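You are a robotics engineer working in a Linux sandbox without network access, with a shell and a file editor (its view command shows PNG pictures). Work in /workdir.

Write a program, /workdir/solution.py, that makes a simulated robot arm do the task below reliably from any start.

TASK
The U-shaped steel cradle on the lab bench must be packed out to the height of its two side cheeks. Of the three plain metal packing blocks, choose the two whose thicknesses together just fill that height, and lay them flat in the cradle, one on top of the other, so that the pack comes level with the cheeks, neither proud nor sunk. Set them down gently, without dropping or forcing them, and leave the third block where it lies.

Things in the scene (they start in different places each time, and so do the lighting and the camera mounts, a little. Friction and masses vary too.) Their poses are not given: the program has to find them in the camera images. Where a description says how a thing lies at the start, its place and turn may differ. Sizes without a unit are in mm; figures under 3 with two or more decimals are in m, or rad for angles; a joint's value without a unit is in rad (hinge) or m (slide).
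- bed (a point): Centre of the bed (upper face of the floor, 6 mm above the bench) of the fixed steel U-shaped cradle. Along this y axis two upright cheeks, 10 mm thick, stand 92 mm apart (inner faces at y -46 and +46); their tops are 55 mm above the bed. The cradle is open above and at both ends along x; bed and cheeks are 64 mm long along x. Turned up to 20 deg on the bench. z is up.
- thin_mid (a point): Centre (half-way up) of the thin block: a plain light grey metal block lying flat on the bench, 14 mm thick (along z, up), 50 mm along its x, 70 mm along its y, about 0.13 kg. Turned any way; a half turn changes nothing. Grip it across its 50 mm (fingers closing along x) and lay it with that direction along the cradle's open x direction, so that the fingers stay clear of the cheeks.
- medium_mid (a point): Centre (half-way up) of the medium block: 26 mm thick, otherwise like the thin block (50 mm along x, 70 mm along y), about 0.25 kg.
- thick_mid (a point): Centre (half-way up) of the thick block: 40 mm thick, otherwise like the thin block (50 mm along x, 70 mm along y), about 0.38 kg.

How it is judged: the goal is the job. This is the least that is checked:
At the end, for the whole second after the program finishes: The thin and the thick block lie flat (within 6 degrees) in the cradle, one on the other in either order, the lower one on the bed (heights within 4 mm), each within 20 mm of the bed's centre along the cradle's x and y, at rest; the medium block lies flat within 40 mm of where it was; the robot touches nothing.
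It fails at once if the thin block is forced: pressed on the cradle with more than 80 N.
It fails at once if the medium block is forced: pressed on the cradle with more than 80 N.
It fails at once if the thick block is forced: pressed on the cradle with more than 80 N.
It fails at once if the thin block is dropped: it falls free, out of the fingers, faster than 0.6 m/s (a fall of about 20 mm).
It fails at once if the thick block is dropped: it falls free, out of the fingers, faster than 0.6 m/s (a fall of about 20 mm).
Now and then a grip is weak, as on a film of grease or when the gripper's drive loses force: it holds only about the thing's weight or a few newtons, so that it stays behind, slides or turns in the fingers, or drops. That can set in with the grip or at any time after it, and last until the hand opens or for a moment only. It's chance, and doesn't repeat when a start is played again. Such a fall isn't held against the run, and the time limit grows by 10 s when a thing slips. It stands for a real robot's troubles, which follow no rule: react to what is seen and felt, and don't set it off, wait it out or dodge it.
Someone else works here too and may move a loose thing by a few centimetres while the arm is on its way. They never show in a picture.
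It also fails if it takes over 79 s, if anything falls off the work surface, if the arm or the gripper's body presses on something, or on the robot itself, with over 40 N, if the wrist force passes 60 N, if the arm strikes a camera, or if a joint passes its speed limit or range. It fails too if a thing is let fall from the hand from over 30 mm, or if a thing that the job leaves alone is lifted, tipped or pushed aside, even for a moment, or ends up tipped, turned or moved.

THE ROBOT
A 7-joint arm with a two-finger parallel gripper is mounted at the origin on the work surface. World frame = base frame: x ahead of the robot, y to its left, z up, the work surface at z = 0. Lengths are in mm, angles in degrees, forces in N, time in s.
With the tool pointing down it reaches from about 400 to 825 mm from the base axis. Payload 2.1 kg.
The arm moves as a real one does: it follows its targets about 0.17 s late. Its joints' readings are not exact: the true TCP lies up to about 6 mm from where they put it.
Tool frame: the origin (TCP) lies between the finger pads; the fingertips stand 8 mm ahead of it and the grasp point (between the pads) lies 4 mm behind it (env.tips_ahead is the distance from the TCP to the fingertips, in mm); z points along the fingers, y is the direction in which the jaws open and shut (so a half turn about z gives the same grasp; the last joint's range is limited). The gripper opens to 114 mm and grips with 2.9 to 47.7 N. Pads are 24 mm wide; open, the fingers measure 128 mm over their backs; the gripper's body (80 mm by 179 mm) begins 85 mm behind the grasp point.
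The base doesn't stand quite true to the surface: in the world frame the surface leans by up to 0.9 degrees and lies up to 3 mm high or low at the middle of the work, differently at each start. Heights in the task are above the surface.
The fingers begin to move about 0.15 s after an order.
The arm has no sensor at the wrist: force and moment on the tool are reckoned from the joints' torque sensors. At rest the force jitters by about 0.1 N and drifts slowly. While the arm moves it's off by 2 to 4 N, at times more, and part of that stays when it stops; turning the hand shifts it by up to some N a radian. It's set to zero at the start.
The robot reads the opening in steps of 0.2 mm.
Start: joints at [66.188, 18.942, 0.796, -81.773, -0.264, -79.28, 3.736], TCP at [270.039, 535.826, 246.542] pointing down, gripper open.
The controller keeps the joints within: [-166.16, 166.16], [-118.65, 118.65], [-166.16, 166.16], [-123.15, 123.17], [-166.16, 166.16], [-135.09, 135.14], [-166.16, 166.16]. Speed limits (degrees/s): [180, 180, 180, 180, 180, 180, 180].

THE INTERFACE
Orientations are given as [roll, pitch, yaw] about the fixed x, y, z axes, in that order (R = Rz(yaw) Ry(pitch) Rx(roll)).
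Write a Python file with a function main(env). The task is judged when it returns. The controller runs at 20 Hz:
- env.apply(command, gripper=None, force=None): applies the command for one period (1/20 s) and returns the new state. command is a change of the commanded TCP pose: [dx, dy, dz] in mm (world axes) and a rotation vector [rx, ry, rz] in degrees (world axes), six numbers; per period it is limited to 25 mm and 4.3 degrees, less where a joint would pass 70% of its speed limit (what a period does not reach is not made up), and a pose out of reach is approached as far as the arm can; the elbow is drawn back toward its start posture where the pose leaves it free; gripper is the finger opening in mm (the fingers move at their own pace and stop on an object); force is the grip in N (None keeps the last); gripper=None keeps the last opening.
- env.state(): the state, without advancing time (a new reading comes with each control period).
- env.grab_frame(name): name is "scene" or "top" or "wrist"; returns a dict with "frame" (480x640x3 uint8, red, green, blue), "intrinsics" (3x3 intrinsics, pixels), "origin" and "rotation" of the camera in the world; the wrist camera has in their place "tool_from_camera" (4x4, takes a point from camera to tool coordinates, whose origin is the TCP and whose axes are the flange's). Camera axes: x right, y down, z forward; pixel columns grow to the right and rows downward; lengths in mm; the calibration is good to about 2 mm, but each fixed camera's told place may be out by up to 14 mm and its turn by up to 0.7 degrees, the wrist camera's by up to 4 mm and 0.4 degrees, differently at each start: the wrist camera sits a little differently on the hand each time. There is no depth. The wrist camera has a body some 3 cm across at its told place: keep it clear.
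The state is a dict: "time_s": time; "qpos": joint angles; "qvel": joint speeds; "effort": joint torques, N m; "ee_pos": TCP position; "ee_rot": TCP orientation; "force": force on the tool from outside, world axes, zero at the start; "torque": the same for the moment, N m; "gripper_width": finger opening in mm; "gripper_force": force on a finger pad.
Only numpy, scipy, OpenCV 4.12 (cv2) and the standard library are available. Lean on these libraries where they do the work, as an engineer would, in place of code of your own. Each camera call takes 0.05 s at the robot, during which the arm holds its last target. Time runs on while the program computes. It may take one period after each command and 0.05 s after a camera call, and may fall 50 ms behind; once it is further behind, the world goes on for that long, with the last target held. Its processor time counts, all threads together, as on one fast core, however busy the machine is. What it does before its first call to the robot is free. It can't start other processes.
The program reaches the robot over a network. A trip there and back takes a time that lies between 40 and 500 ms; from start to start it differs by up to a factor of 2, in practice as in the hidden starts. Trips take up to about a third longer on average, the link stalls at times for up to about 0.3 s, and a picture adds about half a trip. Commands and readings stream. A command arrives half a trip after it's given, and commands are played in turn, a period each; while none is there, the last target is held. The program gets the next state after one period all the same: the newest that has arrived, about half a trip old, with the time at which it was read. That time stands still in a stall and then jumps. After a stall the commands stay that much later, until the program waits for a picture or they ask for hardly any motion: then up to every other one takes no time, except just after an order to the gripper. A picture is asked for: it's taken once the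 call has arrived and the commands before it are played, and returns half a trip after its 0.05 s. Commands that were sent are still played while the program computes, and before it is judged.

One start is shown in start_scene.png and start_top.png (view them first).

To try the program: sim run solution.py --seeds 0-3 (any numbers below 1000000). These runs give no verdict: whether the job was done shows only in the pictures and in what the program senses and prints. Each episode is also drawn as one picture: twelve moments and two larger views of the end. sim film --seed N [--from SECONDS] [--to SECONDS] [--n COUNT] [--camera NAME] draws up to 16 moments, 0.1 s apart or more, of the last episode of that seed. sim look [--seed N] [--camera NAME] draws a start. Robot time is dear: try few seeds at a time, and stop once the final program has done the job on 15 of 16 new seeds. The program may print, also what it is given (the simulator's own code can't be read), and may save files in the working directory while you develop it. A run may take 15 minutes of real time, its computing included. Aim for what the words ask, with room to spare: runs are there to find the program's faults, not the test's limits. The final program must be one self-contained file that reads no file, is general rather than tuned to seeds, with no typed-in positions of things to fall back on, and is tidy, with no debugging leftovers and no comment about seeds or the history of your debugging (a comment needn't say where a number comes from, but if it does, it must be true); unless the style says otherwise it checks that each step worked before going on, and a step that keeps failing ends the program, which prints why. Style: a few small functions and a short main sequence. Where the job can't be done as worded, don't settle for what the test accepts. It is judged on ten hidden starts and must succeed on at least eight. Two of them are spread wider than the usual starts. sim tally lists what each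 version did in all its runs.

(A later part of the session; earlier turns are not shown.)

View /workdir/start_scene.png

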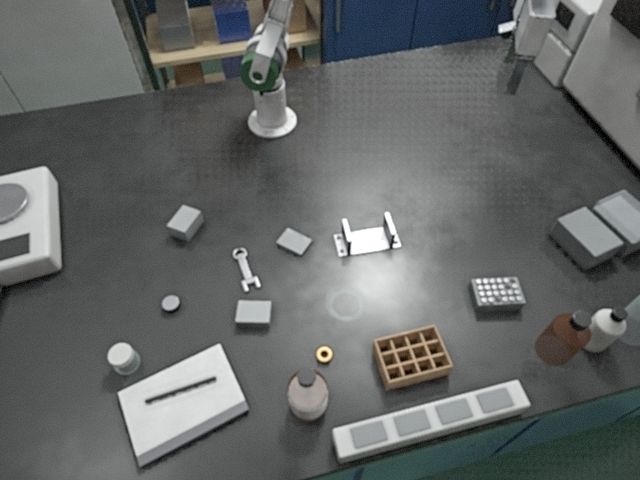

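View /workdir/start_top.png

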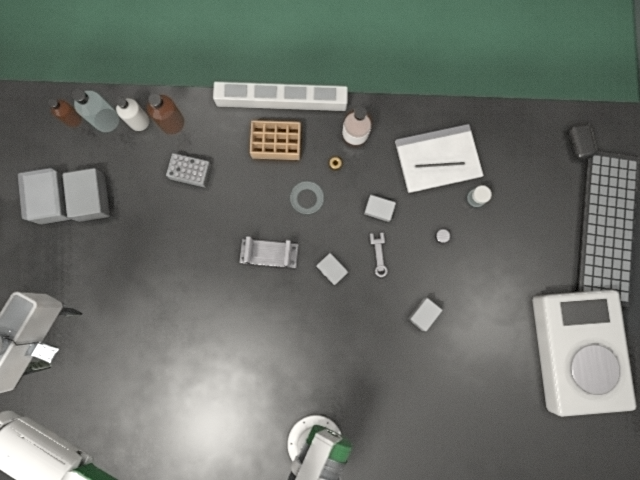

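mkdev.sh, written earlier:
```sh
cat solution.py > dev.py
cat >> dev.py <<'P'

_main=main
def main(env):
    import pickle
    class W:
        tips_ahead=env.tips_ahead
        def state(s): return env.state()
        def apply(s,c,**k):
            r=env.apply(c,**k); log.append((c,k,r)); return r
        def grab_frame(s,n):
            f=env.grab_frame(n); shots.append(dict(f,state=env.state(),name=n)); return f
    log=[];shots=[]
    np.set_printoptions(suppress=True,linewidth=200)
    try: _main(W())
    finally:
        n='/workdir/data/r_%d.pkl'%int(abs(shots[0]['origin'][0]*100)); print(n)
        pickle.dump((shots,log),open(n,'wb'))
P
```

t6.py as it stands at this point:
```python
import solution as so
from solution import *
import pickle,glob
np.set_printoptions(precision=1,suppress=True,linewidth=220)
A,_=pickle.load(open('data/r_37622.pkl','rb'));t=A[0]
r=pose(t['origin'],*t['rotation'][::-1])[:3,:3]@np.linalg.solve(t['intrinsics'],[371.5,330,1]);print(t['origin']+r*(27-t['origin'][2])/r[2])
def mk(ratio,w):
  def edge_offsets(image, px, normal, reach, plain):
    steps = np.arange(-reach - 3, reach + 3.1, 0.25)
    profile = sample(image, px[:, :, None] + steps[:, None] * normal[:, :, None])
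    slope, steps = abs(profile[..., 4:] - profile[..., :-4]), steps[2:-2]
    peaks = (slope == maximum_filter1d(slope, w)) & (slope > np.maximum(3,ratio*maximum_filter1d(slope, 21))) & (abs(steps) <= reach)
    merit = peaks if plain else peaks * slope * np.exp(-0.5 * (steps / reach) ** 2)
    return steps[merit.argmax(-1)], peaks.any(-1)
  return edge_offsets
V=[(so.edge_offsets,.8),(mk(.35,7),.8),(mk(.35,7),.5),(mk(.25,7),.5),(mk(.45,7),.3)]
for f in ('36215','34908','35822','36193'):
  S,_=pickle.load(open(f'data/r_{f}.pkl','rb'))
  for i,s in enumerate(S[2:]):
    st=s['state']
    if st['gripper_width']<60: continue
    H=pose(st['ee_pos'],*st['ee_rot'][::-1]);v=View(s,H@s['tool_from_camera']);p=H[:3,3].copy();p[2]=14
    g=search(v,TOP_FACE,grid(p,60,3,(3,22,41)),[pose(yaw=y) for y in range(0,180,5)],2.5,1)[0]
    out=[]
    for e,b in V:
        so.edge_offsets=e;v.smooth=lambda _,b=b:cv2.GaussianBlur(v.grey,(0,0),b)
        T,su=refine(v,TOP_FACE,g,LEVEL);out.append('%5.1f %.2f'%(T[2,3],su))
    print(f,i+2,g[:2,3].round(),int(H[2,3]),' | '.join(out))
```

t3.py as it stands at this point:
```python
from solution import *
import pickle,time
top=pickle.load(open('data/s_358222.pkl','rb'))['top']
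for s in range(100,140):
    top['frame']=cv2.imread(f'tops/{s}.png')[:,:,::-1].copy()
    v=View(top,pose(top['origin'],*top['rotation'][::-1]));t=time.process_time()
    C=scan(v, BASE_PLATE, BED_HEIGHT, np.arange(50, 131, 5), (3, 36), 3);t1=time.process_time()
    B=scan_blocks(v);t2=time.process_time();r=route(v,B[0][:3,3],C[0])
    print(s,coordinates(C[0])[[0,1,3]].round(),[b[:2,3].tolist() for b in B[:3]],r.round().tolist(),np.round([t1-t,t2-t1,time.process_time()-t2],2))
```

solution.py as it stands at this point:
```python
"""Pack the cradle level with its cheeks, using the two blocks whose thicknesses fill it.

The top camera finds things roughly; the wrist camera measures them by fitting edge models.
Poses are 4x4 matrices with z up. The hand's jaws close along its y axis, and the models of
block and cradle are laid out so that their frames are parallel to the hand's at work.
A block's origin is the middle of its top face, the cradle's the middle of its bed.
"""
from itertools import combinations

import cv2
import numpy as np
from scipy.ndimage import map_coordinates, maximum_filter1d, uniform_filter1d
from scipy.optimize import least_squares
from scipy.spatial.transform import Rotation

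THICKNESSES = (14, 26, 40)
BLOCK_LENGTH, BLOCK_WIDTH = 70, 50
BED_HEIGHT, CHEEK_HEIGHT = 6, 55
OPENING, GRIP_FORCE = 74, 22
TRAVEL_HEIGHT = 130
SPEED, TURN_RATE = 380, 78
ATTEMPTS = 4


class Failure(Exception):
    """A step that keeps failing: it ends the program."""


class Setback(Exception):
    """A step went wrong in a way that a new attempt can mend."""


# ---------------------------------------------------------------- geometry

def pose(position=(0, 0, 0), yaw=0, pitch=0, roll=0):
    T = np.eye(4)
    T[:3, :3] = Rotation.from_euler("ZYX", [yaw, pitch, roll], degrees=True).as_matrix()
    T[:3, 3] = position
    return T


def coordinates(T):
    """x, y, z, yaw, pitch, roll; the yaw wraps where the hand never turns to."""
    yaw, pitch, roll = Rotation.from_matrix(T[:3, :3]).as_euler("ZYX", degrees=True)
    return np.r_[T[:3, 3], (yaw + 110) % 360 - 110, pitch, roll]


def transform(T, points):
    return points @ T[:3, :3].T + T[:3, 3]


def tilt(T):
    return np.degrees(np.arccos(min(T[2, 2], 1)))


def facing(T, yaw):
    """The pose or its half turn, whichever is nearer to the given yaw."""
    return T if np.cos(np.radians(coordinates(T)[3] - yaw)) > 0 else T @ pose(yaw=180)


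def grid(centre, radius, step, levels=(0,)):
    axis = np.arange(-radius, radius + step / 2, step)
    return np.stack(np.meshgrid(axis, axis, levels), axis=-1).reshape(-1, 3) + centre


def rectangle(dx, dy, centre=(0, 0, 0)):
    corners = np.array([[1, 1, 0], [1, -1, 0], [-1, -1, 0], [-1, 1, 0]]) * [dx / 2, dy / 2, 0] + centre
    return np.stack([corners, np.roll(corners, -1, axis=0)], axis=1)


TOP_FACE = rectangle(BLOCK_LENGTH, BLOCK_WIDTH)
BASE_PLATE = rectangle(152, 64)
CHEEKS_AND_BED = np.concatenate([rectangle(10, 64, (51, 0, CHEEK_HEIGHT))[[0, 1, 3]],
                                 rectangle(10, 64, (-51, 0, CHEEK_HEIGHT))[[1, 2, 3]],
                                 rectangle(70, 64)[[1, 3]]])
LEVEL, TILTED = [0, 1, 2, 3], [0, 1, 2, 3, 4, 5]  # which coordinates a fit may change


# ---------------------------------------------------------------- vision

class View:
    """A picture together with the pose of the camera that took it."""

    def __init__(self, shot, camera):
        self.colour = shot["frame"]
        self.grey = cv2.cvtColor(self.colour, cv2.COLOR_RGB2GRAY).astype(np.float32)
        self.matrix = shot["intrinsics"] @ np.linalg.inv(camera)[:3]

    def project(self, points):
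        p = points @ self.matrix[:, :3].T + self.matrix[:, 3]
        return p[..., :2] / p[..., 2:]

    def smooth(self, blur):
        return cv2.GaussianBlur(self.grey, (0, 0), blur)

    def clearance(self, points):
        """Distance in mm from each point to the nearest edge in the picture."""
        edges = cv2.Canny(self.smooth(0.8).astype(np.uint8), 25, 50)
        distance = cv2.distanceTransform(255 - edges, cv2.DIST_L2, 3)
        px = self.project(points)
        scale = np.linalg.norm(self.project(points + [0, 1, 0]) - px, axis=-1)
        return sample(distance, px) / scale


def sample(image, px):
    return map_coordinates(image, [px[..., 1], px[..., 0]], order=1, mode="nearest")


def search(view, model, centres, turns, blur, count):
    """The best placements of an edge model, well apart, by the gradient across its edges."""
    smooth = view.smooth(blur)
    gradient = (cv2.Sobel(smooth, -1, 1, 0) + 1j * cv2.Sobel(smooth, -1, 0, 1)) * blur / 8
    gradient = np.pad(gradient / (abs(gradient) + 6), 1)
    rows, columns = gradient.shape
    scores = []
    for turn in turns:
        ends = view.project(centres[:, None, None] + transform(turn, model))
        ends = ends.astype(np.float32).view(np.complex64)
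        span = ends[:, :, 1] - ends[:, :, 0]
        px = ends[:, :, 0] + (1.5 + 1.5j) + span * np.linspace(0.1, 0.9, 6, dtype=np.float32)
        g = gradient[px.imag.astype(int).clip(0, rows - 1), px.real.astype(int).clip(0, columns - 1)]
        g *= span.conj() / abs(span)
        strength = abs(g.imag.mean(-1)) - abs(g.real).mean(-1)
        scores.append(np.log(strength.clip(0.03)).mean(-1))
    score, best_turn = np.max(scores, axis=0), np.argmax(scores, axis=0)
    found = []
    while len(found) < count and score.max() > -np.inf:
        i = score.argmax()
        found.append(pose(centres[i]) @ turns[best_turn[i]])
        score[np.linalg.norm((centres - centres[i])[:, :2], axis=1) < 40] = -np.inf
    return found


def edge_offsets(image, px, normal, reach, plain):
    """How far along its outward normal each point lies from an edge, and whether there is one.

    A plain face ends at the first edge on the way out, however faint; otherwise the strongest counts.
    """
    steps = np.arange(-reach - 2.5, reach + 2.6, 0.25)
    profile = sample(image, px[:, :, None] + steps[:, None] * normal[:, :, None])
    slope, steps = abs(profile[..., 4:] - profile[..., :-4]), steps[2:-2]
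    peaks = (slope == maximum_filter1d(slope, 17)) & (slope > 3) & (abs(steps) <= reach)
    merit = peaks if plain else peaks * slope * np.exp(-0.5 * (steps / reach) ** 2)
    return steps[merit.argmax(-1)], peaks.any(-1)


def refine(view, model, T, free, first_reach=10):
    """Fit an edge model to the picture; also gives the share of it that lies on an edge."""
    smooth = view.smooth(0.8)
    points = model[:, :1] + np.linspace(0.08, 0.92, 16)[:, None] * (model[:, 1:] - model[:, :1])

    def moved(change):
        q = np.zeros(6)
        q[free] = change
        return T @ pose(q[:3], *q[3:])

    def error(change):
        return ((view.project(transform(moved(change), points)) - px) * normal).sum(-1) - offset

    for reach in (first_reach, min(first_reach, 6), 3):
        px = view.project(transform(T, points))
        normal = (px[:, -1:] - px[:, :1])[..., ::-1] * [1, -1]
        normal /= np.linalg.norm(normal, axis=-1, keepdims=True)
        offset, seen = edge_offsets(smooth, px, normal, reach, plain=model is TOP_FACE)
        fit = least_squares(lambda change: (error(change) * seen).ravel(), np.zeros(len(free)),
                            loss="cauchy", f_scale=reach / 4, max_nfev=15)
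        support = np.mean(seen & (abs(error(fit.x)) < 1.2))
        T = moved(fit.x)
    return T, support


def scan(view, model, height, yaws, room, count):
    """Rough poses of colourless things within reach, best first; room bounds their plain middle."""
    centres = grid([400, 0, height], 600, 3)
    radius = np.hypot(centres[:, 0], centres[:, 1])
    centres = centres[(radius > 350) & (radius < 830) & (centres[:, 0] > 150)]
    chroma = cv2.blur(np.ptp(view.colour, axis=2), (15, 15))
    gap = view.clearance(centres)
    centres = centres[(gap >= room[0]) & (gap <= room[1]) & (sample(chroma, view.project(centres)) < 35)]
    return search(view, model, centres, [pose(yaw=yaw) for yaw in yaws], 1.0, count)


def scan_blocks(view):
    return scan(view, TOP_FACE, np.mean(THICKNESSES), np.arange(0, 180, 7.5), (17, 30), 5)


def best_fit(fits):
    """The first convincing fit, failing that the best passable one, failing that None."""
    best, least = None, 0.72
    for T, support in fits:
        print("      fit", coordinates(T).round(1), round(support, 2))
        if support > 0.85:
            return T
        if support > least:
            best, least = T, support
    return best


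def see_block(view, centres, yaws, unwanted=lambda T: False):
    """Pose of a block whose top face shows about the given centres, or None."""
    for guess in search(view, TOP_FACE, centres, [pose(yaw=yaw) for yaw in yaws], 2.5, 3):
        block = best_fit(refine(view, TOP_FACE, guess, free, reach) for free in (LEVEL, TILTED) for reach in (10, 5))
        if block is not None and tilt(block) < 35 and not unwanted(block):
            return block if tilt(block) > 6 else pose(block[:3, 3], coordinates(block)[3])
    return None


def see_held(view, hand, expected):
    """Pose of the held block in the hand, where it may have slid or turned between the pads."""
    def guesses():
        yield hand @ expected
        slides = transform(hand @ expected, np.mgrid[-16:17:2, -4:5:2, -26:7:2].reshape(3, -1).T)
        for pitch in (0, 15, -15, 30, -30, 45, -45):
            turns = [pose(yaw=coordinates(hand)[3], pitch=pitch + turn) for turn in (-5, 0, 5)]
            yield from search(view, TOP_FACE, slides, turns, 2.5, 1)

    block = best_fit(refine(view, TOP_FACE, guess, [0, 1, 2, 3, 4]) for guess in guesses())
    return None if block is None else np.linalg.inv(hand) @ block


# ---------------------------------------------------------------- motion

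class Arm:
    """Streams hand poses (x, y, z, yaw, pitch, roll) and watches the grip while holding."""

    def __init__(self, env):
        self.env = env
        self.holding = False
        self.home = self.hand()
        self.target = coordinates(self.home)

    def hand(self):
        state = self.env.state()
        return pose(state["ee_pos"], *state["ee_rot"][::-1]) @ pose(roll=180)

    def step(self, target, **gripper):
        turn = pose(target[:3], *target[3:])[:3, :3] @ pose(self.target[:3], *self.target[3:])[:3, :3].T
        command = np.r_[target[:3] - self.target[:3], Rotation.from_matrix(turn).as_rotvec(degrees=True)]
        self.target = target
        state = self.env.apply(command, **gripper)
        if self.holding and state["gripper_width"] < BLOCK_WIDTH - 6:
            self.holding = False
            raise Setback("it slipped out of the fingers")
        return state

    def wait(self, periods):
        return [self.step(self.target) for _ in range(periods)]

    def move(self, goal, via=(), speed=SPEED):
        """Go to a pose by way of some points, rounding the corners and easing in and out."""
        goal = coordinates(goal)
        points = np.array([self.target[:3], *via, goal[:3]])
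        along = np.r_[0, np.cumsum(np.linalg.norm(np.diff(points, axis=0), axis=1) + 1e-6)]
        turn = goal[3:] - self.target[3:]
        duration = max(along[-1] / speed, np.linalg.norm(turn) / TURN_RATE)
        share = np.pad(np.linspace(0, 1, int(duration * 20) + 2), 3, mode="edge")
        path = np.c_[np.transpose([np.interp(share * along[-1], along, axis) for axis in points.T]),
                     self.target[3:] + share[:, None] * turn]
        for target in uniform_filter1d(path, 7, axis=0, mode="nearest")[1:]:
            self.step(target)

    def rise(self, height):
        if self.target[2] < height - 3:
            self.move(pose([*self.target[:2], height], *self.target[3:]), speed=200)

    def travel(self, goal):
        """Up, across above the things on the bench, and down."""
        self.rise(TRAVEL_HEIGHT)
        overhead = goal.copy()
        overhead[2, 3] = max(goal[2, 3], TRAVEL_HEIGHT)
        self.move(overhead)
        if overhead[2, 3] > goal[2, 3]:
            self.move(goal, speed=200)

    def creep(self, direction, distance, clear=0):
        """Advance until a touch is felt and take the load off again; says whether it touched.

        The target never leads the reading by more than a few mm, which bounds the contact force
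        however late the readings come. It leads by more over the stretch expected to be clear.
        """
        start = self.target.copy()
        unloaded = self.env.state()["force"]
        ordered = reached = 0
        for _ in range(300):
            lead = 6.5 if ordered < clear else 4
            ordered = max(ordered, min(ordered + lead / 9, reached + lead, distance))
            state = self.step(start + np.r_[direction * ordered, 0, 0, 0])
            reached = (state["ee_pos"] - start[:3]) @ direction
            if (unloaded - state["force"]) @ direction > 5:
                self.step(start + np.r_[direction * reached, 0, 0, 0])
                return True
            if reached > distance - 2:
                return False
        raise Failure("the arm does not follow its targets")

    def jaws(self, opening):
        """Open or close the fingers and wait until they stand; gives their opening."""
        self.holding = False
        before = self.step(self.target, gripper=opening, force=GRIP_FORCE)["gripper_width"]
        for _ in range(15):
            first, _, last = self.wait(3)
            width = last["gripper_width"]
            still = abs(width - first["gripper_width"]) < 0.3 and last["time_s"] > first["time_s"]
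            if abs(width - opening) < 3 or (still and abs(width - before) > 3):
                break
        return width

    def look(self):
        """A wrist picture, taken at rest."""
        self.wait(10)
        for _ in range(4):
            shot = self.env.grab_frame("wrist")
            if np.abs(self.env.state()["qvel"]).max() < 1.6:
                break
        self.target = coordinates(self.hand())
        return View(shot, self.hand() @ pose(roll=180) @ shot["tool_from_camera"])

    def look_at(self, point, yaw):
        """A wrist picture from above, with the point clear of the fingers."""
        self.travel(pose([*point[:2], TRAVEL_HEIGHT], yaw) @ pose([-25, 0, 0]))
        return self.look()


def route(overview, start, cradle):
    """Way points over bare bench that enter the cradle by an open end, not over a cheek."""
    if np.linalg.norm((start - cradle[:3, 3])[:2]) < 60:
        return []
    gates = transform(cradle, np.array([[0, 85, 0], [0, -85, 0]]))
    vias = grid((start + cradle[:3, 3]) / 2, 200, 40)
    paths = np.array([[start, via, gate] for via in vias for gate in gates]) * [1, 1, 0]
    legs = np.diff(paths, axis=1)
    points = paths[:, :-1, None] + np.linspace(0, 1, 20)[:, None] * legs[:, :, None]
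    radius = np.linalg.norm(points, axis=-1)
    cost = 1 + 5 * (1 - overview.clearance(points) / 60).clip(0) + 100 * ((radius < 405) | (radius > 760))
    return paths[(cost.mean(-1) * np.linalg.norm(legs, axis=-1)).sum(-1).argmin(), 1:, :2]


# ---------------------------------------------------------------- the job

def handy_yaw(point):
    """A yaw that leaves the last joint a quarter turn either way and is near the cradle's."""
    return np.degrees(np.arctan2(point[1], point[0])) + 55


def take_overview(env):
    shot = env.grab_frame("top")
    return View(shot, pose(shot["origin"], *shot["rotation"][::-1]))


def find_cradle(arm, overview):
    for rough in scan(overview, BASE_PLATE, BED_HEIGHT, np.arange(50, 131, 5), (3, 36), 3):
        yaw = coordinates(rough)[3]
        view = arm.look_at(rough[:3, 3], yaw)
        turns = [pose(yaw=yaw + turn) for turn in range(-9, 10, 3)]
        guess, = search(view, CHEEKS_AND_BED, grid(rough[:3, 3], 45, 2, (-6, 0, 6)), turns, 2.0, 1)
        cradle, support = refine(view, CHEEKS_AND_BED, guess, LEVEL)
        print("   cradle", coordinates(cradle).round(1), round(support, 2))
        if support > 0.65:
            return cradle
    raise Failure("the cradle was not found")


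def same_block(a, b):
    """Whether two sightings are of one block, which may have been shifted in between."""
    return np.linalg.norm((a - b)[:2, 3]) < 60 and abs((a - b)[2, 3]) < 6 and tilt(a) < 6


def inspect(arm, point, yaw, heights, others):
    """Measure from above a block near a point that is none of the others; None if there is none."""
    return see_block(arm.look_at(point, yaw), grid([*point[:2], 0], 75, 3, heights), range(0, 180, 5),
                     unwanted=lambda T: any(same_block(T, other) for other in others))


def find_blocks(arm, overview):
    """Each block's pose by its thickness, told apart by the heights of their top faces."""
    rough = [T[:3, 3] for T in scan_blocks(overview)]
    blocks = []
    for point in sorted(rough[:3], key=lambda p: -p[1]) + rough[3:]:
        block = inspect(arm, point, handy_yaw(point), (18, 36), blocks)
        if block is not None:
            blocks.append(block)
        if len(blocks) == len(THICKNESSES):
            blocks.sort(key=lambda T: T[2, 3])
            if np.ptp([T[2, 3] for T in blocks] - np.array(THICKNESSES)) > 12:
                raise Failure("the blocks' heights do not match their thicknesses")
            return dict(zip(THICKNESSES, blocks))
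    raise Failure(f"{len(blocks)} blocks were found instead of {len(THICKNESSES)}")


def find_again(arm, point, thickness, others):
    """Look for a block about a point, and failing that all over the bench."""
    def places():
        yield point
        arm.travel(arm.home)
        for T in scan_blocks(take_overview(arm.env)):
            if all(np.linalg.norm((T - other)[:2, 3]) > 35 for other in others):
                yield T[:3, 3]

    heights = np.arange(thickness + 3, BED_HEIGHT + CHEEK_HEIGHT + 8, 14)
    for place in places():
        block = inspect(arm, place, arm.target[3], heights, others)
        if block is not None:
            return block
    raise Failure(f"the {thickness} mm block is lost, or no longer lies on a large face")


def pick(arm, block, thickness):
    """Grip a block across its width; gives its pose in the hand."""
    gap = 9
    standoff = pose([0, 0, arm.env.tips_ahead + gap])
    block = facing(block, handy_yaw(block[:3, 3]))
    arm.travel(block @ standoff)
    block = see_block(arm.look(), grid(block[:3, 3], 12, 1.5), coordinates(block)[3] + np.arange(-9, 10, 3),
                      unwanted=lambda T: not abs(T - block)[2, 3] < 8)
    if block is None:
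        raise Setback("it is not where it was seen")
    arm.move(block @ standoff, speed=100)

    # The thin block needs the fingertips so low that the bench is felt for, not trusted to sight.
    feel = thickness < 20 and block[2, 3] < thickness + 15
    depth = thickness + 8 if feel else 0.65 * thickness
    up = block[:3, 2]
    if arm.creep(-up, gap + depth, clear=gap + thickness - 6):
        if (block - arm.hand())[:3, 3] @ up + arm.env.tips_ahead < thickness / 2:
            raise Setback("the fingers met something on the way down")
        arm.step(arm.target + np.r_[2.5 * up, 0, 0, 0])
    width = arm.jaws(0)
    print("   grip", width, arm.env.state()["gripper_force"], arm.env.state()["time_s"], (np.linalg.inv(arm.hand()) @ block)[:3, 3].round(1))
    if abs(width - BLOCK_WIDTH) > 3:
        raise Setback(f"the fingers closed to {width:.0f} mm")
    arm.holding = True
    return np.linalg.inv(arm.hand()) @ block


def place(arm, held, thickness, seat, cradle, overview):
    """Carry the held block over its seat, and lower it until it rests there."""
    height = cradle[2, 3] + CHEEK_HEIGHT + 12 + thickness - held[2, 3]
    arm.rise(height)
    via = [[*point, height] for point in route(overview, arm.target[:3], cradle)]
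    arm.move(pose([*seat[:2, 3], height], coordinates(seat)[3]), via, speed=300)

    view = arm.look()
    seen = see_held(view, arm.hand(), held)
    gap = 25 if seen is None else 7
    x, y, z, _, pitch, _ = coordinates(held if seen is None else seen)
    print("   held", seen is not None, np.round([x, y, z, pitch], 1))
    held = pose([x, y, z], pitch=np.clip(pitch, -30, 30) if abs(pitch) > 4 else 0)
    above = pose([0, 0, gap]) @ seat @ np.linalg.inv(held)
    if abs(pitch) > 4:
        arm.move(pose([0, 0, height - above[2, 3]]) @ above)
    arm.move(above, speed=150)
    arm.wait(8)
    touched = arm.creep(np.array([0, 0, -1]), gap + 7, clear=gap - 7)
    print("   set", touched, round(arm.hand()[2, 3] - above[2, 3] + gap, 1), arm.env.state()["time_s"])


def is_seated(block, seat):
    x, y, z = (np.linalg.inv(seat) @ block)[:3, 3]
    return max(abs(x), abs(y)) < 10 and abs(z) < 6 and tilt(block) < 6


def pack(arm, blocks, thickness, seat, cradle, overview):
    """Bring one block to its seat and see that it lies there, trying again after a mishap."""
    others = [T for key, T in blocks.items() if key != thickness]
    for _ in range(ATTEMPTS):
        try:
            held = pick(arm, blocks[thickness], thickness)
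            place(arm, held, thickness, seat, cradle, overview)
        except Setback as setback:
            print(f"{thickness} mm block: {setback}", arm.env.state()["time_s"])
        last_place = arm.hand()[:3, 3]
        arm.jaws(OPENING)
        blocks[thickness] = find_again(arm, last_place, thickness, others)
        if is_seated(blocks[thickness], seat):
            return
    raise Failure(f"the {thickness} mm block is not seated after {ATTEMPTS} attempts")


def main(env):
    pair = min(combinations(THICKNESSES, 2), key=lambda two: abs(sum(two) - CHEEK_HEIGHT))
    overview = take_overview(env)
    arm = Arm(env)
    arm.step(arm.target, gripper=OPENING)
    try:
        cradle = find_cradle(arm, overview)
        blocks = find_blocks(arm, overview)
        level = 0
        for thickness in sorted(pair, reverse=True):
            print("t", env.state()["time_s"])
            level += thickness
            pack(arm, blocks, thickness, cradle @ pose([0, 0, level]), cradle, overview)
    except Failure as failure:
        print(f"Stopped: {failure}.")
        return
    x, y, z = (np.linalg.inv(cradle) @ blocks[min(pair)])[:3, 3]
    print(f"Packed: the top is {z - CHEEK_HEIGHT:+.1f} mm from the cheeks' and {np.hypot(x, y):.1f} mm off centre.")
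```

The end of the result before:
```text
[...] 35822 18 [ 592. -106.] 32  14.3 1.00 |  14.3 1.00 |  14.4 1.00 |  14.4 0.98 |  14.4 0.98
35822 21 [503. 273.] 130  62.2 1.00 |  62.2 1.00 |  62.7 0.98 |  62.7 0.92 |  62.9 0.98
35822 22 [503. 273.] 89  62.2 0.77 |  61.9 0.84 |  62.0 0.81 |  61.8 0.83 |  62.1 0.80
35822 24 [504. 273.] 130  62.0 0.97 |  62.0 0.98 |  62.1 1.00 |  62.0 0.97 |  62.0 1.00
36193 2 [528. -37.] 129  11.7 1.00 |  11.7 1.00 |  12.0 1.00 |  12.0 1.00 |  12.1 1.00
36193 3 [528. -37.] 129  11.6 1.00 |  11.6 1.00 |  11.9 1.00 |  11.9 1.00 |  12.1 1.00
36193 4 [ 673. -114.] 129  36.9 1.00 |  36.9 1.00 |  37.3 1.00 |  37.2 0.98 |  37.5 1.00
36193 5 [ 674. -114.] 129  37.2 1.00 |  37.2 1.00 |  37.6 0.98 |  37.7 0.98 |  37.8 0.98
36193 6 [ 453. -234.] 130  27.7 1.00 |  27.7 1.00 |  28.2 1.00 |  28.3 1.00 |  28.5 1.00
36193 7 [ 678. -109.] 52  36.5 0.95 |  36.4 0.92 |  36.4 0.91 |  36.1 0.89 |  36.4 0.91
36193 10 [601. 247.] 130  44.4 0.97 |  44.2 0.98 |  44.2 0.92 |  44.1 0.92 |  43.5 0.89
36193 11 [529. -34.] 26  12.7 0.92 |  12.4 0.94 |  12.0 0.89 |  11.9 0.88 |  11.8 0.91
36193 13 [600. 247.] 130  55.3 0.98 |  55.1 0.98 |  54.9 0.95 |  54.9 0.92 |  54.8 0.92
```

```bash
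cd /workdir; python3 - <<'E'
s=open('solution.py').read()
a=s.index('    steps = np.arange(-reach - 2.5');b=s.index('    merit =')
s=s[:a]+'''    steps = np.arange(-reach - 3, reach + 3.1, 0.25)
    profile = sample(image, px[:, :, None] + steps[:, None] * normal[:, :, None])
    slope, steps = abs(profile[..., 4:] - profile[..., :-4]), steps[2:-2]
    halo = 0.42 * maximum_filter1d(slope, 21)
    peaks = (slope == maximum_filter1d(slope, 7)) & (slope > halo.clip(3)) & (abs(steps) <= reach)
'''+s[b:]
s=s.replace('(radius > 350) & (radius < 830) & (centres[:, 0] > 150)','(radius > 250) & (radius < 830) & (centres[:, 0] > 100)')
open('solution.py','w').write(s)
E
for s in $(seq 140 289); do p=$(sim look --seed $s --camera top | awk '{print $2}'); mv $p tops/$s.png; done
cat > t3.py <<'E'
from solution import *
import pickle,time
top=pickle.load(open('data/s_358222.pkl','rb'))['top']
ims=[];R=[]
for s in range(140,290):
    im=cv2.imread(f'tops/{s}.png');top['frame']=im[:,:,::-1].copy()
    v=View(top,pose(top['origin'],*top['rotation'][::-1]))
    C=scan(v, BASE_PLATE, BED_HEIGHT, np.arange(50, 131, 5), (3, 36), 3);B=scan_blocks(v)
    r=sorted(int(np.hypot(*b[:2,3])) for b in B[:3]);R.append((r,s,int(np.hypot(*C[0][:2,3])),coordinates(C[0])[3].round()))
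    for T,E in [(b,TOP_FACE) for b in B[:3]]+[(C[0],BASE_PLATE)]:
        cv2.polylines(im,[v.project(transform(T,E[:,0])).round().astype(np.int32)],True,(0,255,0),2)
    ims.append(cv2.resize(im[110:380,140:540],(200,135),interpolation=cv2.INTER_AREA))
cv2.imwrite('m.png',np.vstack([np.hstack(ims[i:i+10]) for i in range(0,150,10)]))
print(sorted(R)[:14]);print(sorted(R,key=lambda r:-r[0][2])[:6]);print(sorted(r[2] for r in R));print(sorted(r[3] for r in R)[::149])
E
python3 t3.py
cat > kin.py <<'E'
import pickle,numpy as np,glob
from scipy.optimize import least_squares
from scipy.spatial.transform import Rotation as R
D=[s for f in glob.glob('data/r_*.pkl') for _,_,s in pickle.load(open(f,'rb'))[1][::10]]
P=np.array([s['ee_pos'] for s in D]);q4=np.radians([s['qpos'][3] for s in D]);Z=np.array([R.from_euler('xyz',s['ee_rot'],degrees=True).as_matrix()[:,2] for s in D])
f=lambda p:np.linalg.norm(P-p[0]*Z-[0,0,p[1]],axis=1)-np.sqrt(p[2]**2+p[3]**2+2*p[2]*p[3]*np.cos(q4))
r=least_squares(lambda p:f([p[0],350,p[1],p[2]]),[300,400,380]);print(r.x,np.std(r.fun))
L=np.sqrt(r.x[1]**2+r.x[2]**2+2*r.x[1]*r.x[2]*np.cos(np.radians(123)))
for z in (10,30,90,130,200,260): print(z,np.sqrt(max(0,L**2-(z+r.x[0]-350)**2)))
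E
python3 kin.py
```

View /workdir/m.png

```text
[([333, 549, 605], 239, 639, np.float64(85.0)), ([394, 529, 652], 276, 541, np.float64(105.0)), ([411, 563, 638], 232, 557, np.float64(80.0)), ([419, 489, 597], 243, 560, np.float64(105.0)), ([419, 547, 575], 256, 664, np.float64(90.0)), ([420, 585, 673], 285, 556, np.float64(75.0)), ([423, 615, 647], 257, 607, np.float64(105.0)), ([426, 529, 670], 184, 451, np.float64(100.0)), ([426, 608, 639], 181, 645, np.float64(90.0)), ([427, 509, 632], 228, 494, np.float64(80.0)), ([427, 651, 659], 280, 584, np.float64(100.0)), ([428, 493, 524], 202, 548, np.float64(95.0)), ([428, 548, 612], 207, 563, np.float64(95.0)), ([428, 675, 688], 155, 518, np.float64(95.0))]
[([521, 586, 733], 198, 688, np.float64(95.0)), ([514, 565, 724], 216, 603, np.float64(95.0)), ([513, 540, 721], 248, 495, np.float64(100.0)), ([506, 546, 718], 171, 520, np.float64(80.0)), ([485, 566, 713], 221, 508, np.float64(95.0)), ([498, 535, 712], 199, 591, np.float64(75.0))]
[415, 420, 426, 429, 433, 436, 438, 440, 440, 446, 446, 446, 449, 449, 451, 454, 454, 455, 462, 465, 466, 467, 471, 476, 484, 485, 487, 489, 489, 492, 493, 493, 493, 494, 495, 498, 498, 498, 500, 500, 500, 506, 508, 509, 509, 511, 514, 517, 517, 517, 518, 518, 518, 519, 520, 521, 521, 523, 523, 525, 527, 528, 529, 531, 534, 535, 537, 538, 540, 541, 541, 542, 544, 547, 548, 551, 555, 556, 557, 558, 558, 560, 563, 565, 565, 566, 570, 572, 572, 573, 573, 575, 575, 575, 579, 580, 582, 584, 585, 585, 587, 587, 587, 587, 587, 591, 592, 594, 594, 599, 603, 606, 606, 607, 608, 611, 612, 615, 618, 618, 619, 620, 620, 620, 621, 622, 631, 632, 637, 638, 639, 639, 640, 641, 642, 643, 645, 652, 654, 654, 655, 656, 662, 664, 666, 668, 670, 678, 688, 695]
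[np.float64(70.0), np.float64(110.0)]
[489.28338399 415.88853288 512.95615797] 7.33876967091762
10 425.9380913986626
30 418.3920677365948
90 388.76460264099006
130 362.2088424483072
200 297.6500827981241
260 210.43185526776526
```

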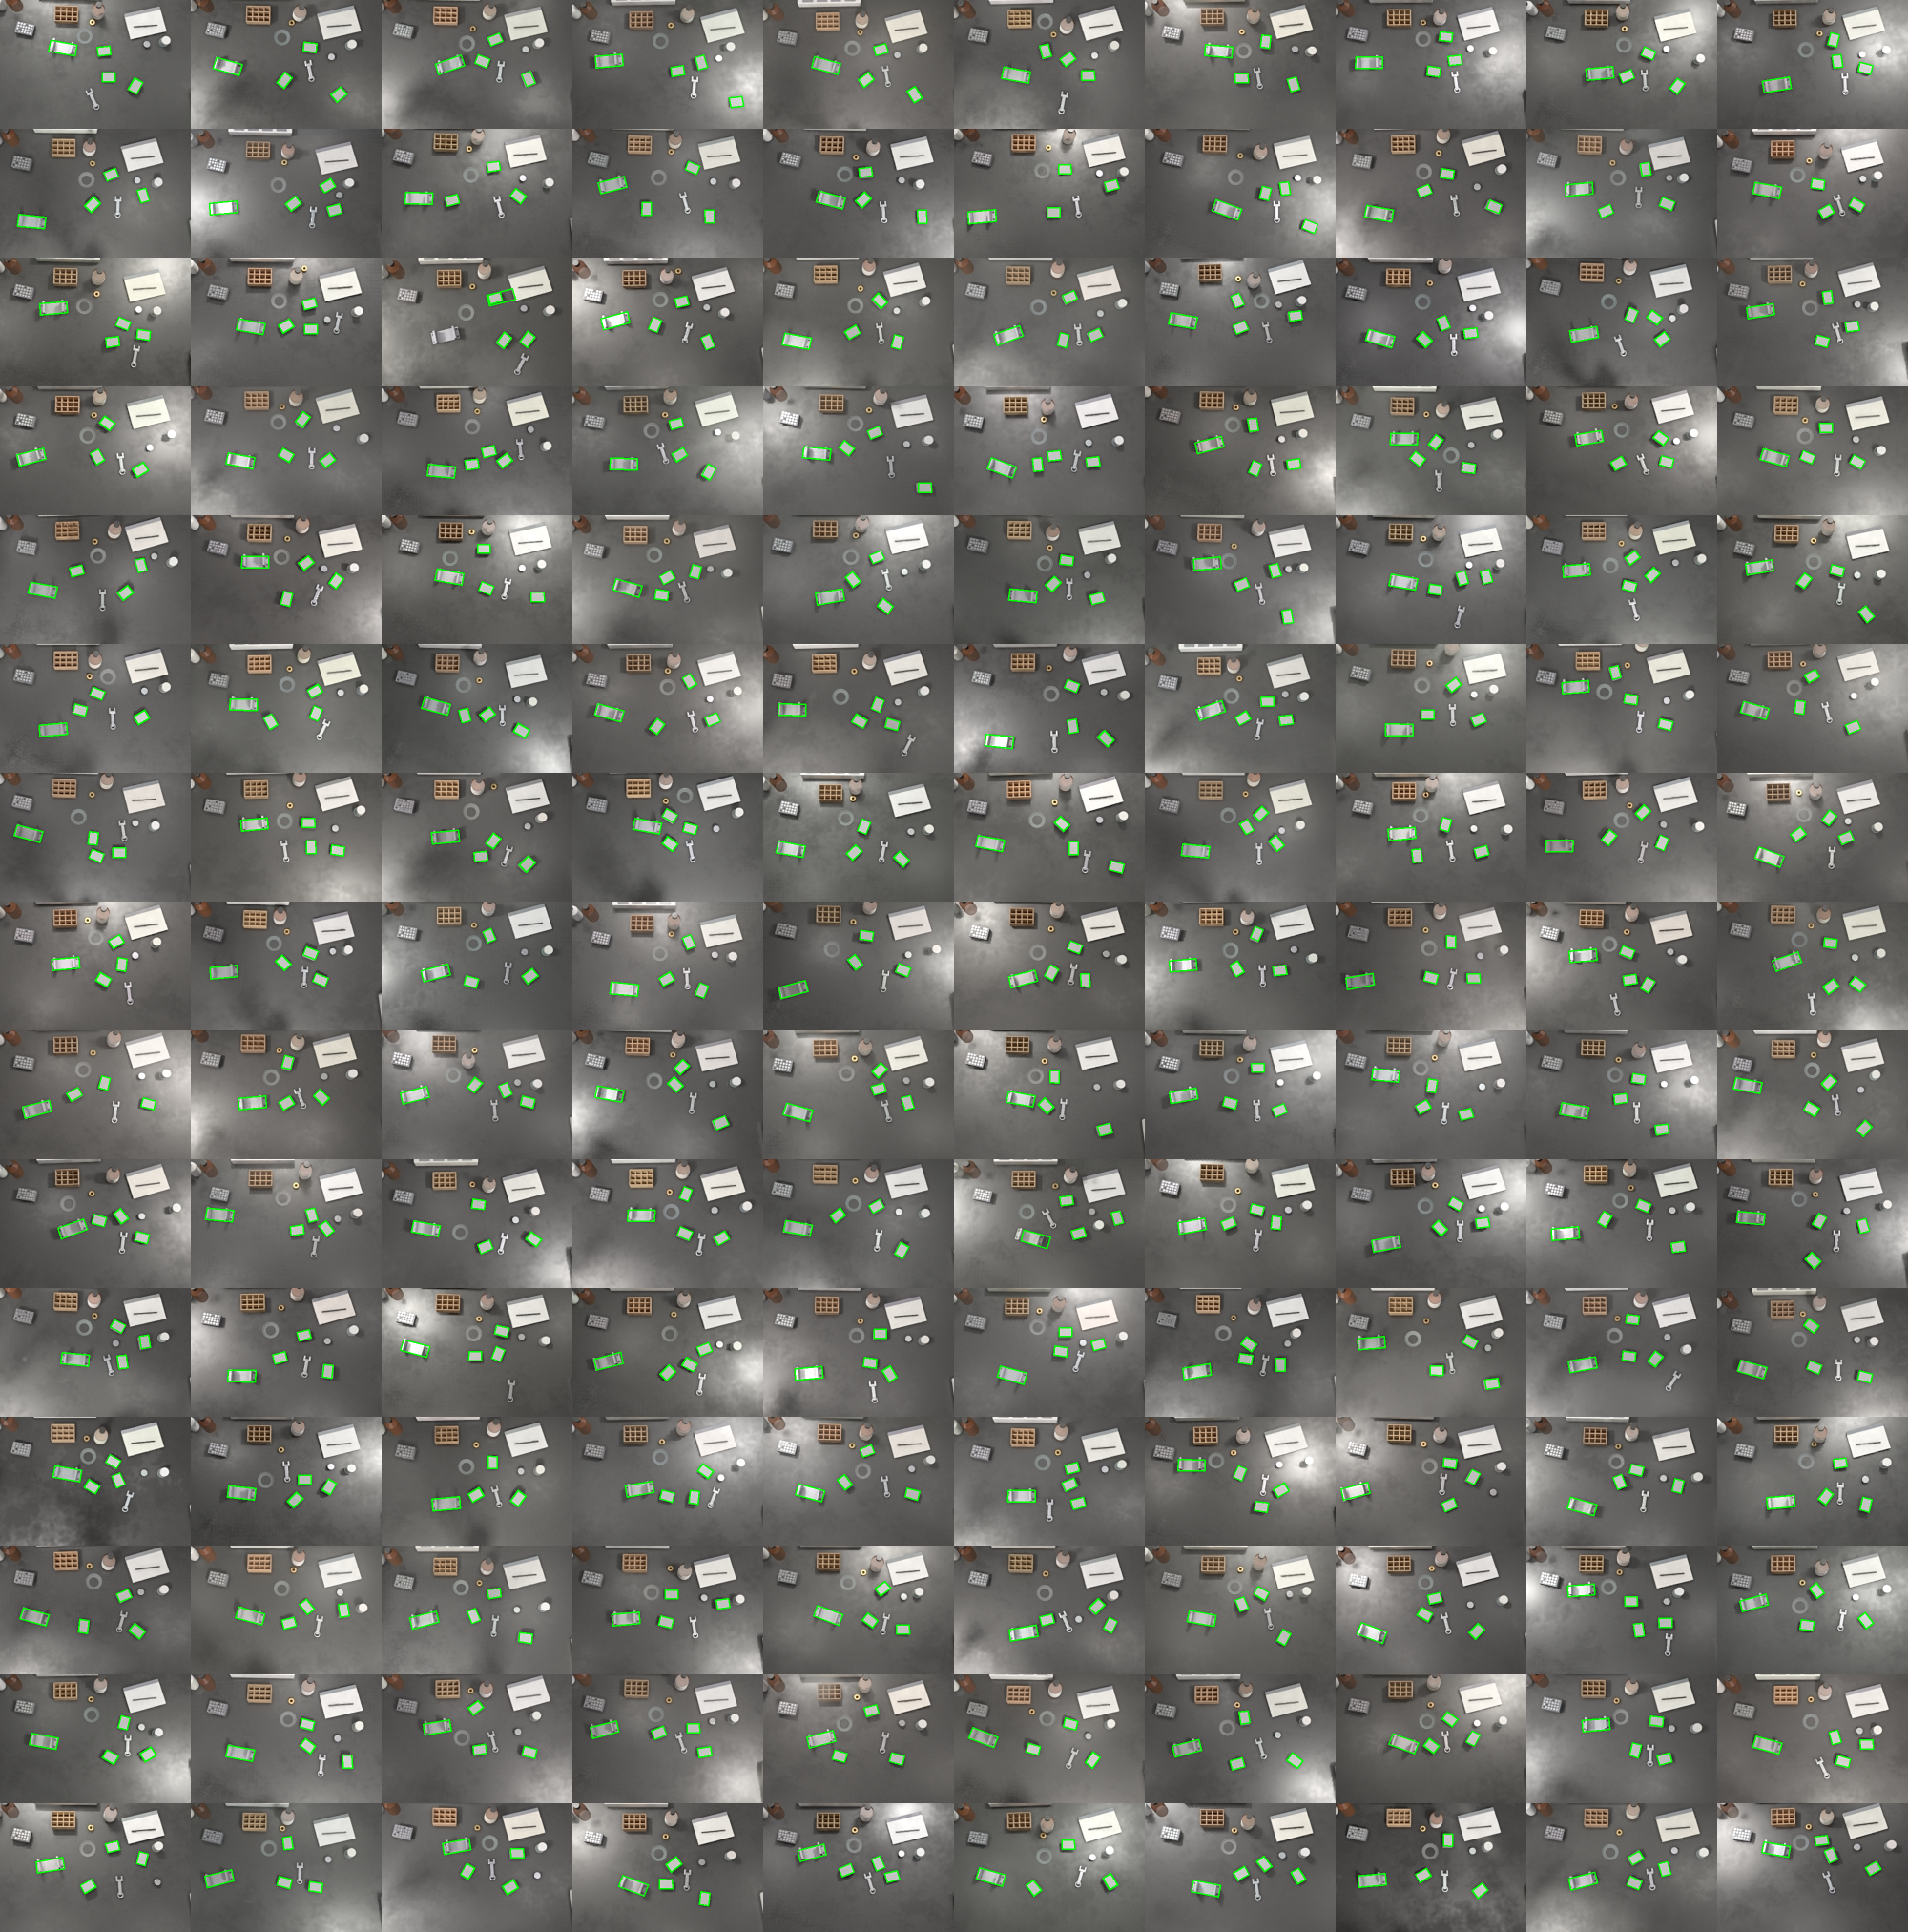

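```bash
cd /workdir; cat > t7.py <<'E'
from solution import *
import pickle,time
top=pickle.load(open('data/s_358222.pkl','rb'))['top']
M2=np.concatenate([BASE_PLATE,CHEEKS_AND_BED[[0,4]]])
near=[]
for s in range(100,290):
    top['frame']=cv2.imread(f'tops/{s}.png')[:,:,::-1].copy()
    v=View(top,pose(top['origin'],*top['rotation'][::-1]))
    A=scan(v, BASE_PLATE, BED_HEIGHT, np.arange(50, 131, 5), (3, 36), 3)
    B=scan(v, M2, BED_HEIGHT, np.arange(50, 131, 5), (3, 36), 3)
    near.append((int(np.hypot(*B[0][:2,3])),s))
    if np.linalg.norm(A[0]-B[0])>8: print(s,[coordinates(a)[[0,1,3]].round().tolist() for a in A],[coordinates(a)[[0,1,3]].round().tolist() for a in B])
print(sorted(near)[:5])
E
python3 t7.py
```

```text
135 [[574.0, 228.0, 110.0], [703.0, -318.0, 100.0], [769.0, -300.0, 100.0]] [[565.0, 264.0, 110.0], [715.0, -375.0, 100.0], [532.0, -252.0, 105.0]]
162 [[673.0, -177.0, 105.0], [457.0, 132.0, 105.0], [706.0, -324.0, 100.0]] [[463.0, 111.0, 105.0], [673.0, -177.0, 105.0], [562.0, 597.0, 100.0]]
186 [[622.0, 144.0, 95.0], [709.0, -303.0, 100.0], [772.0, -288.0, 100.0]] [[625.0, 156.0, 95.0], [718.0, -360.0, 100.0], [595.0, -252.0, 105.0]]
193 [[505.0, 285.0, 75.0], [514.0, 327.0, 80.0], [715.0, -315.0, 100.0]] [[505.0, 276.0, 75.0], [727.0, -372.0, 105.0], [694.0, 354.0, 75.0]]
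235 [[445.0, 36.0, 75.0], [454.0, 75.0, 75.0], [664.0, -180.0, 100.0]] [[448.0, 48.0, 75.0], [577.0, 591.0, 95.0], [694.0, 327.0, 80.0]]
243 [[481.0, 288.0, 105.0], [472.0, 327.0, 105.0], [718.0, -318.0, 100.0]] [[481.0, 300.0, 105.0], [730.0, -375.0, 105.0], [709.0, 333.0, 85.0]]
[(415, 265), (421, 195), (422, 252), (429, 258), (433, 197)]
```

```bash
cd /workdir; python3 - <<'E'
s=open('solution.py').read()
def rep(a,b):
    global s
    assert s.count(a)==1,a
    s=s.replace(a,b)
rep("BASE_PLATE = rectangle(152, 64)\n","")
rep("LEVEL, TILTED","CRADLE_OUTLINE = np.concatenate([rectangle(152, 64), CHEEKS_AND_BED[[0, 4]]])\nLEVEL, TILTED")
rep("scan(overview, BASE_PLATE","scan(overview, CRADLE_OUTLINE")
rep('''with the point clear of the fingers."""
        self.travel(pose([*point[:2], TRAVEL_HEIGHT], yaw) @ pose([-25, 0, 0]))
''','''with the point clear of the fingers.

        Near its base the arm reaches only higher up.
        """
        height = TRAVEL_HEIGHT + max(0, 1.3 * (420 - np.hypot(*point[:2])))
        self.travel(pose([*point[:2], height], yaw) @ pose([-25, 0, 0]))
''')
open('solution.py','w').write(s)
E
sh mkdev.sh; for s in 4 265 232 120; do sim run dev.py --seeds $s; done
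```

```text
seed 4: ran (42.04 s, 1.98 s of it while the program computed)
  peaks (forces smoothed over 0.04 s; joint_speed as a share of its limit): {'wrist_N': 16.53, 'joint_speed': 0.55}
  printed:
       cradle [533.1 169.    2.7  72.6   0.    0. ] 0.94
          fit [660.1 -75.8  37.9   6.3   0.    0. ] 0.98
          fit [ 318.2 -127.2   25.9  102.6    0.     0. ] 1.0
          fit [ 527.1 -135.2   11.6   45.7    0.     0. ] 1.0
    t 10.2333
          fit [659.3 -75.1  36.8   6.6   0.    0. ] 0.89
       grip 49.98 21.9732266664505 16.55 [ 0.3  0.2 19.2]
          fit [532.5 168.3 108.   73.    1.2   0.1] 0.77
          fit [532.5 168.3 108.   73.1   1.2   0. ] 0.77
          fit [532.5 168.3 108.1  73.1   1.2   0.1] 0.75
          fit [529.6 160.2 105.1  71.9 -11.1   0.1] 0.5
          fit [533.6 172.  108.3  72.3   9.5  -0.2] 0.62
          fit [534.9 172.9  93.3  74.6 -28.2  -0.9] 0.38
          fit [536.4 178.8 112.3  72.9  25.4   0.3] 0.7
          fit [539.  182.  100.8  76.2 -42.8  -2.3] 0.38
       held True [-0.5  0.2 17.4  1.2]
       set True -1.2 23.0833
          fit [534.7 169.9  41.1  73.2   0.    0. ] 0.89
    t 25.975
          fit [ 528.3 -136.    12.2   45.7    0.     0. ] 0.95
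       grip 49.776 21.976928114891052 31.775 [ 0.1 -0.2 -1.9]
          fit [531.7 167.1  83.5  72.3  -0.    0. ] 0.91
       held True [-1.6  0.3 -2.8 -0.1]
       set True -1.0 37.5583
          fit [534.2 170.4  54.9  72.8   0.    0. ] 0.94
    Packed: the top is -2.8 mm from the cheeks' and 1.8 mm off centre.
    /workdir/data/r_37622.pkl
seed 4 drawn, picture: /workdir/pics/film_9_4.png
1 run
seed 265: ran (42.98 s, 2.18 s of it while the program computed)
  peaks (forces smoothed over 0.04 s; joint_speed as a share of its limit): {'wrist_N': 14.19, 'joint_speed': 0.49}; upsets: ['thin was moved 26 mm at 6.4 s']
  printed:
       cradle [405.4 105.3   0.8  98.5   0.    0. ] 1.0
          fit [476.7 -19.5  24.4 104.    0.    0. ] 1.0
          fit [ 550.9 -285.1   37.5  132.5    0.     0. ] 1.0
          fit [ 457.1 -337.9   10.4  150.5    0.     0. ] 1.0
    t 9.475
          fit [ 553.2 -284.4   36.5  -47.6    0.     0. ] 0.84
          fit [ 553.1 -284.4   36.3  -47.6    0.     0. ] 0.86
       grip 49.98 21.967872977256775 15.9917 [ 0.4  0.8 18.4]
          fit [402.6 105.5 107.5  99.    1.6   0.2] 0.8
          fit [402.5 105.8 108.1  98.8   1.1   0. ] 0.8
          fit [407.2 100.5  93.2  99.   15.8   0.2] 0.7
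          fit [403.  108.2 103.6 100.6 -13.7  -0.3] 0.61
          fit [407.2 100.5  93.3  99.   15.8   0.1] 0.69
          fit [403.6 110.8  97.8 103.  -24.9  -2.2] 0.41
          fit [401.5  99.8  94.   99.3  14.6   1.1] 0.7
          fit [402.8 108.5 103.6 100.6 -14.4  -1. ] 0.62
       held True [ 0.8  1.7 18.4  1.6]
       set True 0.4 22.3583
          fit [406.4 106.7  39.4  98.4   0.    0. ] 1.0
    t 25.2167
          fit [ 458.9 -337.5   10.7  -29.6    0.     0. ] 0.98
       grip 49.776 21.99705719947815 32.2917 [1.2 1.4 2.8]
          fit [402.3 104.8  80.5  98.8  -0.2   0.1] 0.8
          fit [402.4 104.8  80.4  98.8  -0.1   0.1] 0.84
          fit [402.4 104.7  80.3  98.9  -0.1   0.1] 0.81
          fit [402.7 108.2  74.9 101.7 -19.8  -0.6] 0.56
          fit [401.1  96.7  60.7 100.9  18.2   1.4] 0.55
          fit [402.7 111.6  72.  103.7 -29.7  -2.3] 0.47
          fit [401.1  96.7  60.5 101.   18.2   1.6] 0.53
          fit [402.7 108.1  75.  101.7 -19.5  -1.5] 0.55
       held True [ 0.1  1.7  1.9 -0.1]
       set True -0.4 38.7083
          fit [407.7 105.7  52.7  98.2   0.    0. ] 0.98
    Packed: the top is -3.1 mm from the cheeks' and 2.4 mm off centre.
    /workdir/data/r_37515.pkl
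seed 265 drawn, picture: /workdir/pics/film_10_265.png
1 run
seed 232: ran (53.59 s, 2.44 s of it while the program computed)
  peaks (forces smoothed over 0.04 s; joint_speed as a share of its limit): {'wrist_N': 12.97, 'joint_speed': 0.31}
  printed:
       cradle [524.1 232.7   0.7  80.    0.    0. ] 1.0
          fit [654.7 -65.9  13.   82.4   0.    0. ] 1.0
          fit [412.6 -93.1  28.1 106.6   0.    0. ] 1.0
          fit [ 445.4 -354.8   44.5   47.1    0.     0. ] 0.94
    t 9.7417
          fit [ 446.5 -355.9   42.3   47.4    0.     0. ] 0.94
       grip 49.98 21.983986794948578 15.6083 [ 0.2 -1.8 17.6]
          fit [525.1 234.1 109.4  80.5   0.1  -0.3] 0.86
       held True [ 0.1 -2.6 18.6  0.2]
       set True 0.5 22.2167
          fit [530.5 229.1  19.8  80.3   0.    0. ] 0.75
          fit [529.4 232.7  31.   80.    0.    0. ] 0.75
          fit [528.7 232.   36.7  81.1 -11.4  -1.6] 0.89
          fit [529.5 231.5  30.2  80.5   0.    0. ] 0.73
          fit [528.6 233.6  35.7  80.3   0.    0. ] 0.72
          fit [527.7 232.9  39.2  81.6  -8.6  -2.9] 0.83
          fit [527.7 232.9  39.1  81.6  -8.6  -3.2] 0.83
       grip 50.592 21.675851758627687 30.6583 [ 0.1 -0.5 18.3]
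          fit [527.9 231.  108.1  81.    3.9  -0.1] 0.67
          fit [527.6 230.8 109.   80.3   8.2   0. ] 0.81
          fit [527.6 230.8 109.   80.2   8.2   0.1] 0.83
          fit [529.7 239.9  92.7  82.7 -36.2  -1.1] 0.44
          fit [530.6 226.9  98.2  80.3  27.1   0.1] 0.69
          fit [529.5 240.1  92.4  82.4 -36.6  -1.1] 0.44
          fit [526.1 227.6  99.3  81.1  22.4   0.8] 0.67
          fit [530.5 241.7  91.3  84.  -40.5  -2.6] 0.36
       held True [-0.2 -3.3 19.5  8.1]
       set True 0.5 35.5
          fit [525.7 237.5  42.3  79.9   0.    0. ] 0.97
    t 38.2417
          fit [655.6 -65.1  12.2  82.5   0.    0. ] 0.95
       grip 49.776 23.805990456066866 44.15 [ 0.3 -2.   3.6]
          fit [527.4 230.8  81.6  80.7   0.2  -0.4] 0.89
       held True [-0.4 -2.7  3.1  0.2]
       set True -0.1 49.3083
          fit [524.5 234.1  53.   80.6   0.    0. ] 0.98
    Packed: the top is -2.7 mm from the cheeks' and 1.4 mm off centre.
    /workdir/data/r_36340.pkl
seed 232 drawn, picture: /workdir/pics/film_11_232.png
1 run
seed 120: ran (46.63 s, 2.23 s of it while the program computed)
  peaks (forces smoothed over 0.04 s; joint_speed as a share of its limit): {'wrist_N': 11.04, 'joint_speed': 0.37}
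  printed:
       cradle [666.3  70.   -2.4  95.    0.    0. ] 1.0
          fit [447.  -99.7  35.6  66.7   0.    0. ] 1.0
          fit [ 694.5 -127.7    7.5    9.6    0.     0. ] 1.0
          fit [ 418.9 -291.1   23.6   83.7    0.     0. ] 1.0
    t 10.6083
          fit [ 446.1 -101.8   35.    66.3    0.     0. ] 0.8
          fit [ 446.1 -101.7   35.1   66.3    0.     0. ] 0.88
       grip 49.98 21.93873167037964 16.8417 [-0.2  1.6 17.9]
          fit [664.1  68.5 103.4  95.3   1.5   0.3] 0.88
       held True [-0.7  2.3 16.5  1.6]
       set True -0.6 22.5833
          fit [667.2  69.   43.2  95.2   0.    0. ] 0.64
          fit [666.6  69.5  48.6  95.1   0.    0. ] 0.66
          fit [667.1  69.4  47.5  94.4   8.  -18.6] 0.77
          fit [667.9  69.6  50.1  94.6   6.1  14.7] 0.73
          fit [669.1  69.9  37.2  95.2   0.    0. ] 1.0
    40 mm block: it is not where it was seen 27.75
          fit [667.8  71.4  35.3  95.2   0.    0. ] 0.89
    t 30.15
          fit [ 695.  -127.     7.6    9.4    0.     0. ] 0.98
       grip 49.776 22.039171399992483 36.75 [-0.1 -0.7  1.4]
          fit [663.9  68.4  77.8  95.1  -0.4  -0.1] 0.78
          fit [662.2  61.6  59.6  95.7  17.4   0. ] 0.7
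          fit [663.9  68.5  77.9  95.1  -0.4  -0. ] 0.78
          fit [666.1  54.9  71.3  98.3 -18.5  -0.9] 0.52
          fit [663.8  68.6  78.1  95.   -0.6   0.1] 0.84
          fit [671.1  42.9  58.8  94.3 -24.1   0.3] 0.44
          fit [662.3  61.5  59.4  95.7  17.6   0.8] 0.64
          fit [662.2  81.8  72.8  89.9 -40.9   3.3] 0.42
       held True [-1.2  2.4  0.5 -0.6]
       set True -0.1 42.3083
          fit [669.   68.5  48.6  94.5   0.    0. ] 0.84
          fit [669.   68.5  48.5  94.4   0.    0. ] 0.88
    Packed: the top is -4.1 mm from the cheeks' and 3.1 mm off centre.
    /workdir/data/r_35994.pkl
seed 120 drawn, picture: /workdir/pics/film_12_120.png
1 run
Traceback (most recent call last):
  File "<stdin>", line 7, in <module>
  File "<stdin>", line 4, in rep
AssertionError: LEVEL, TILTED
```

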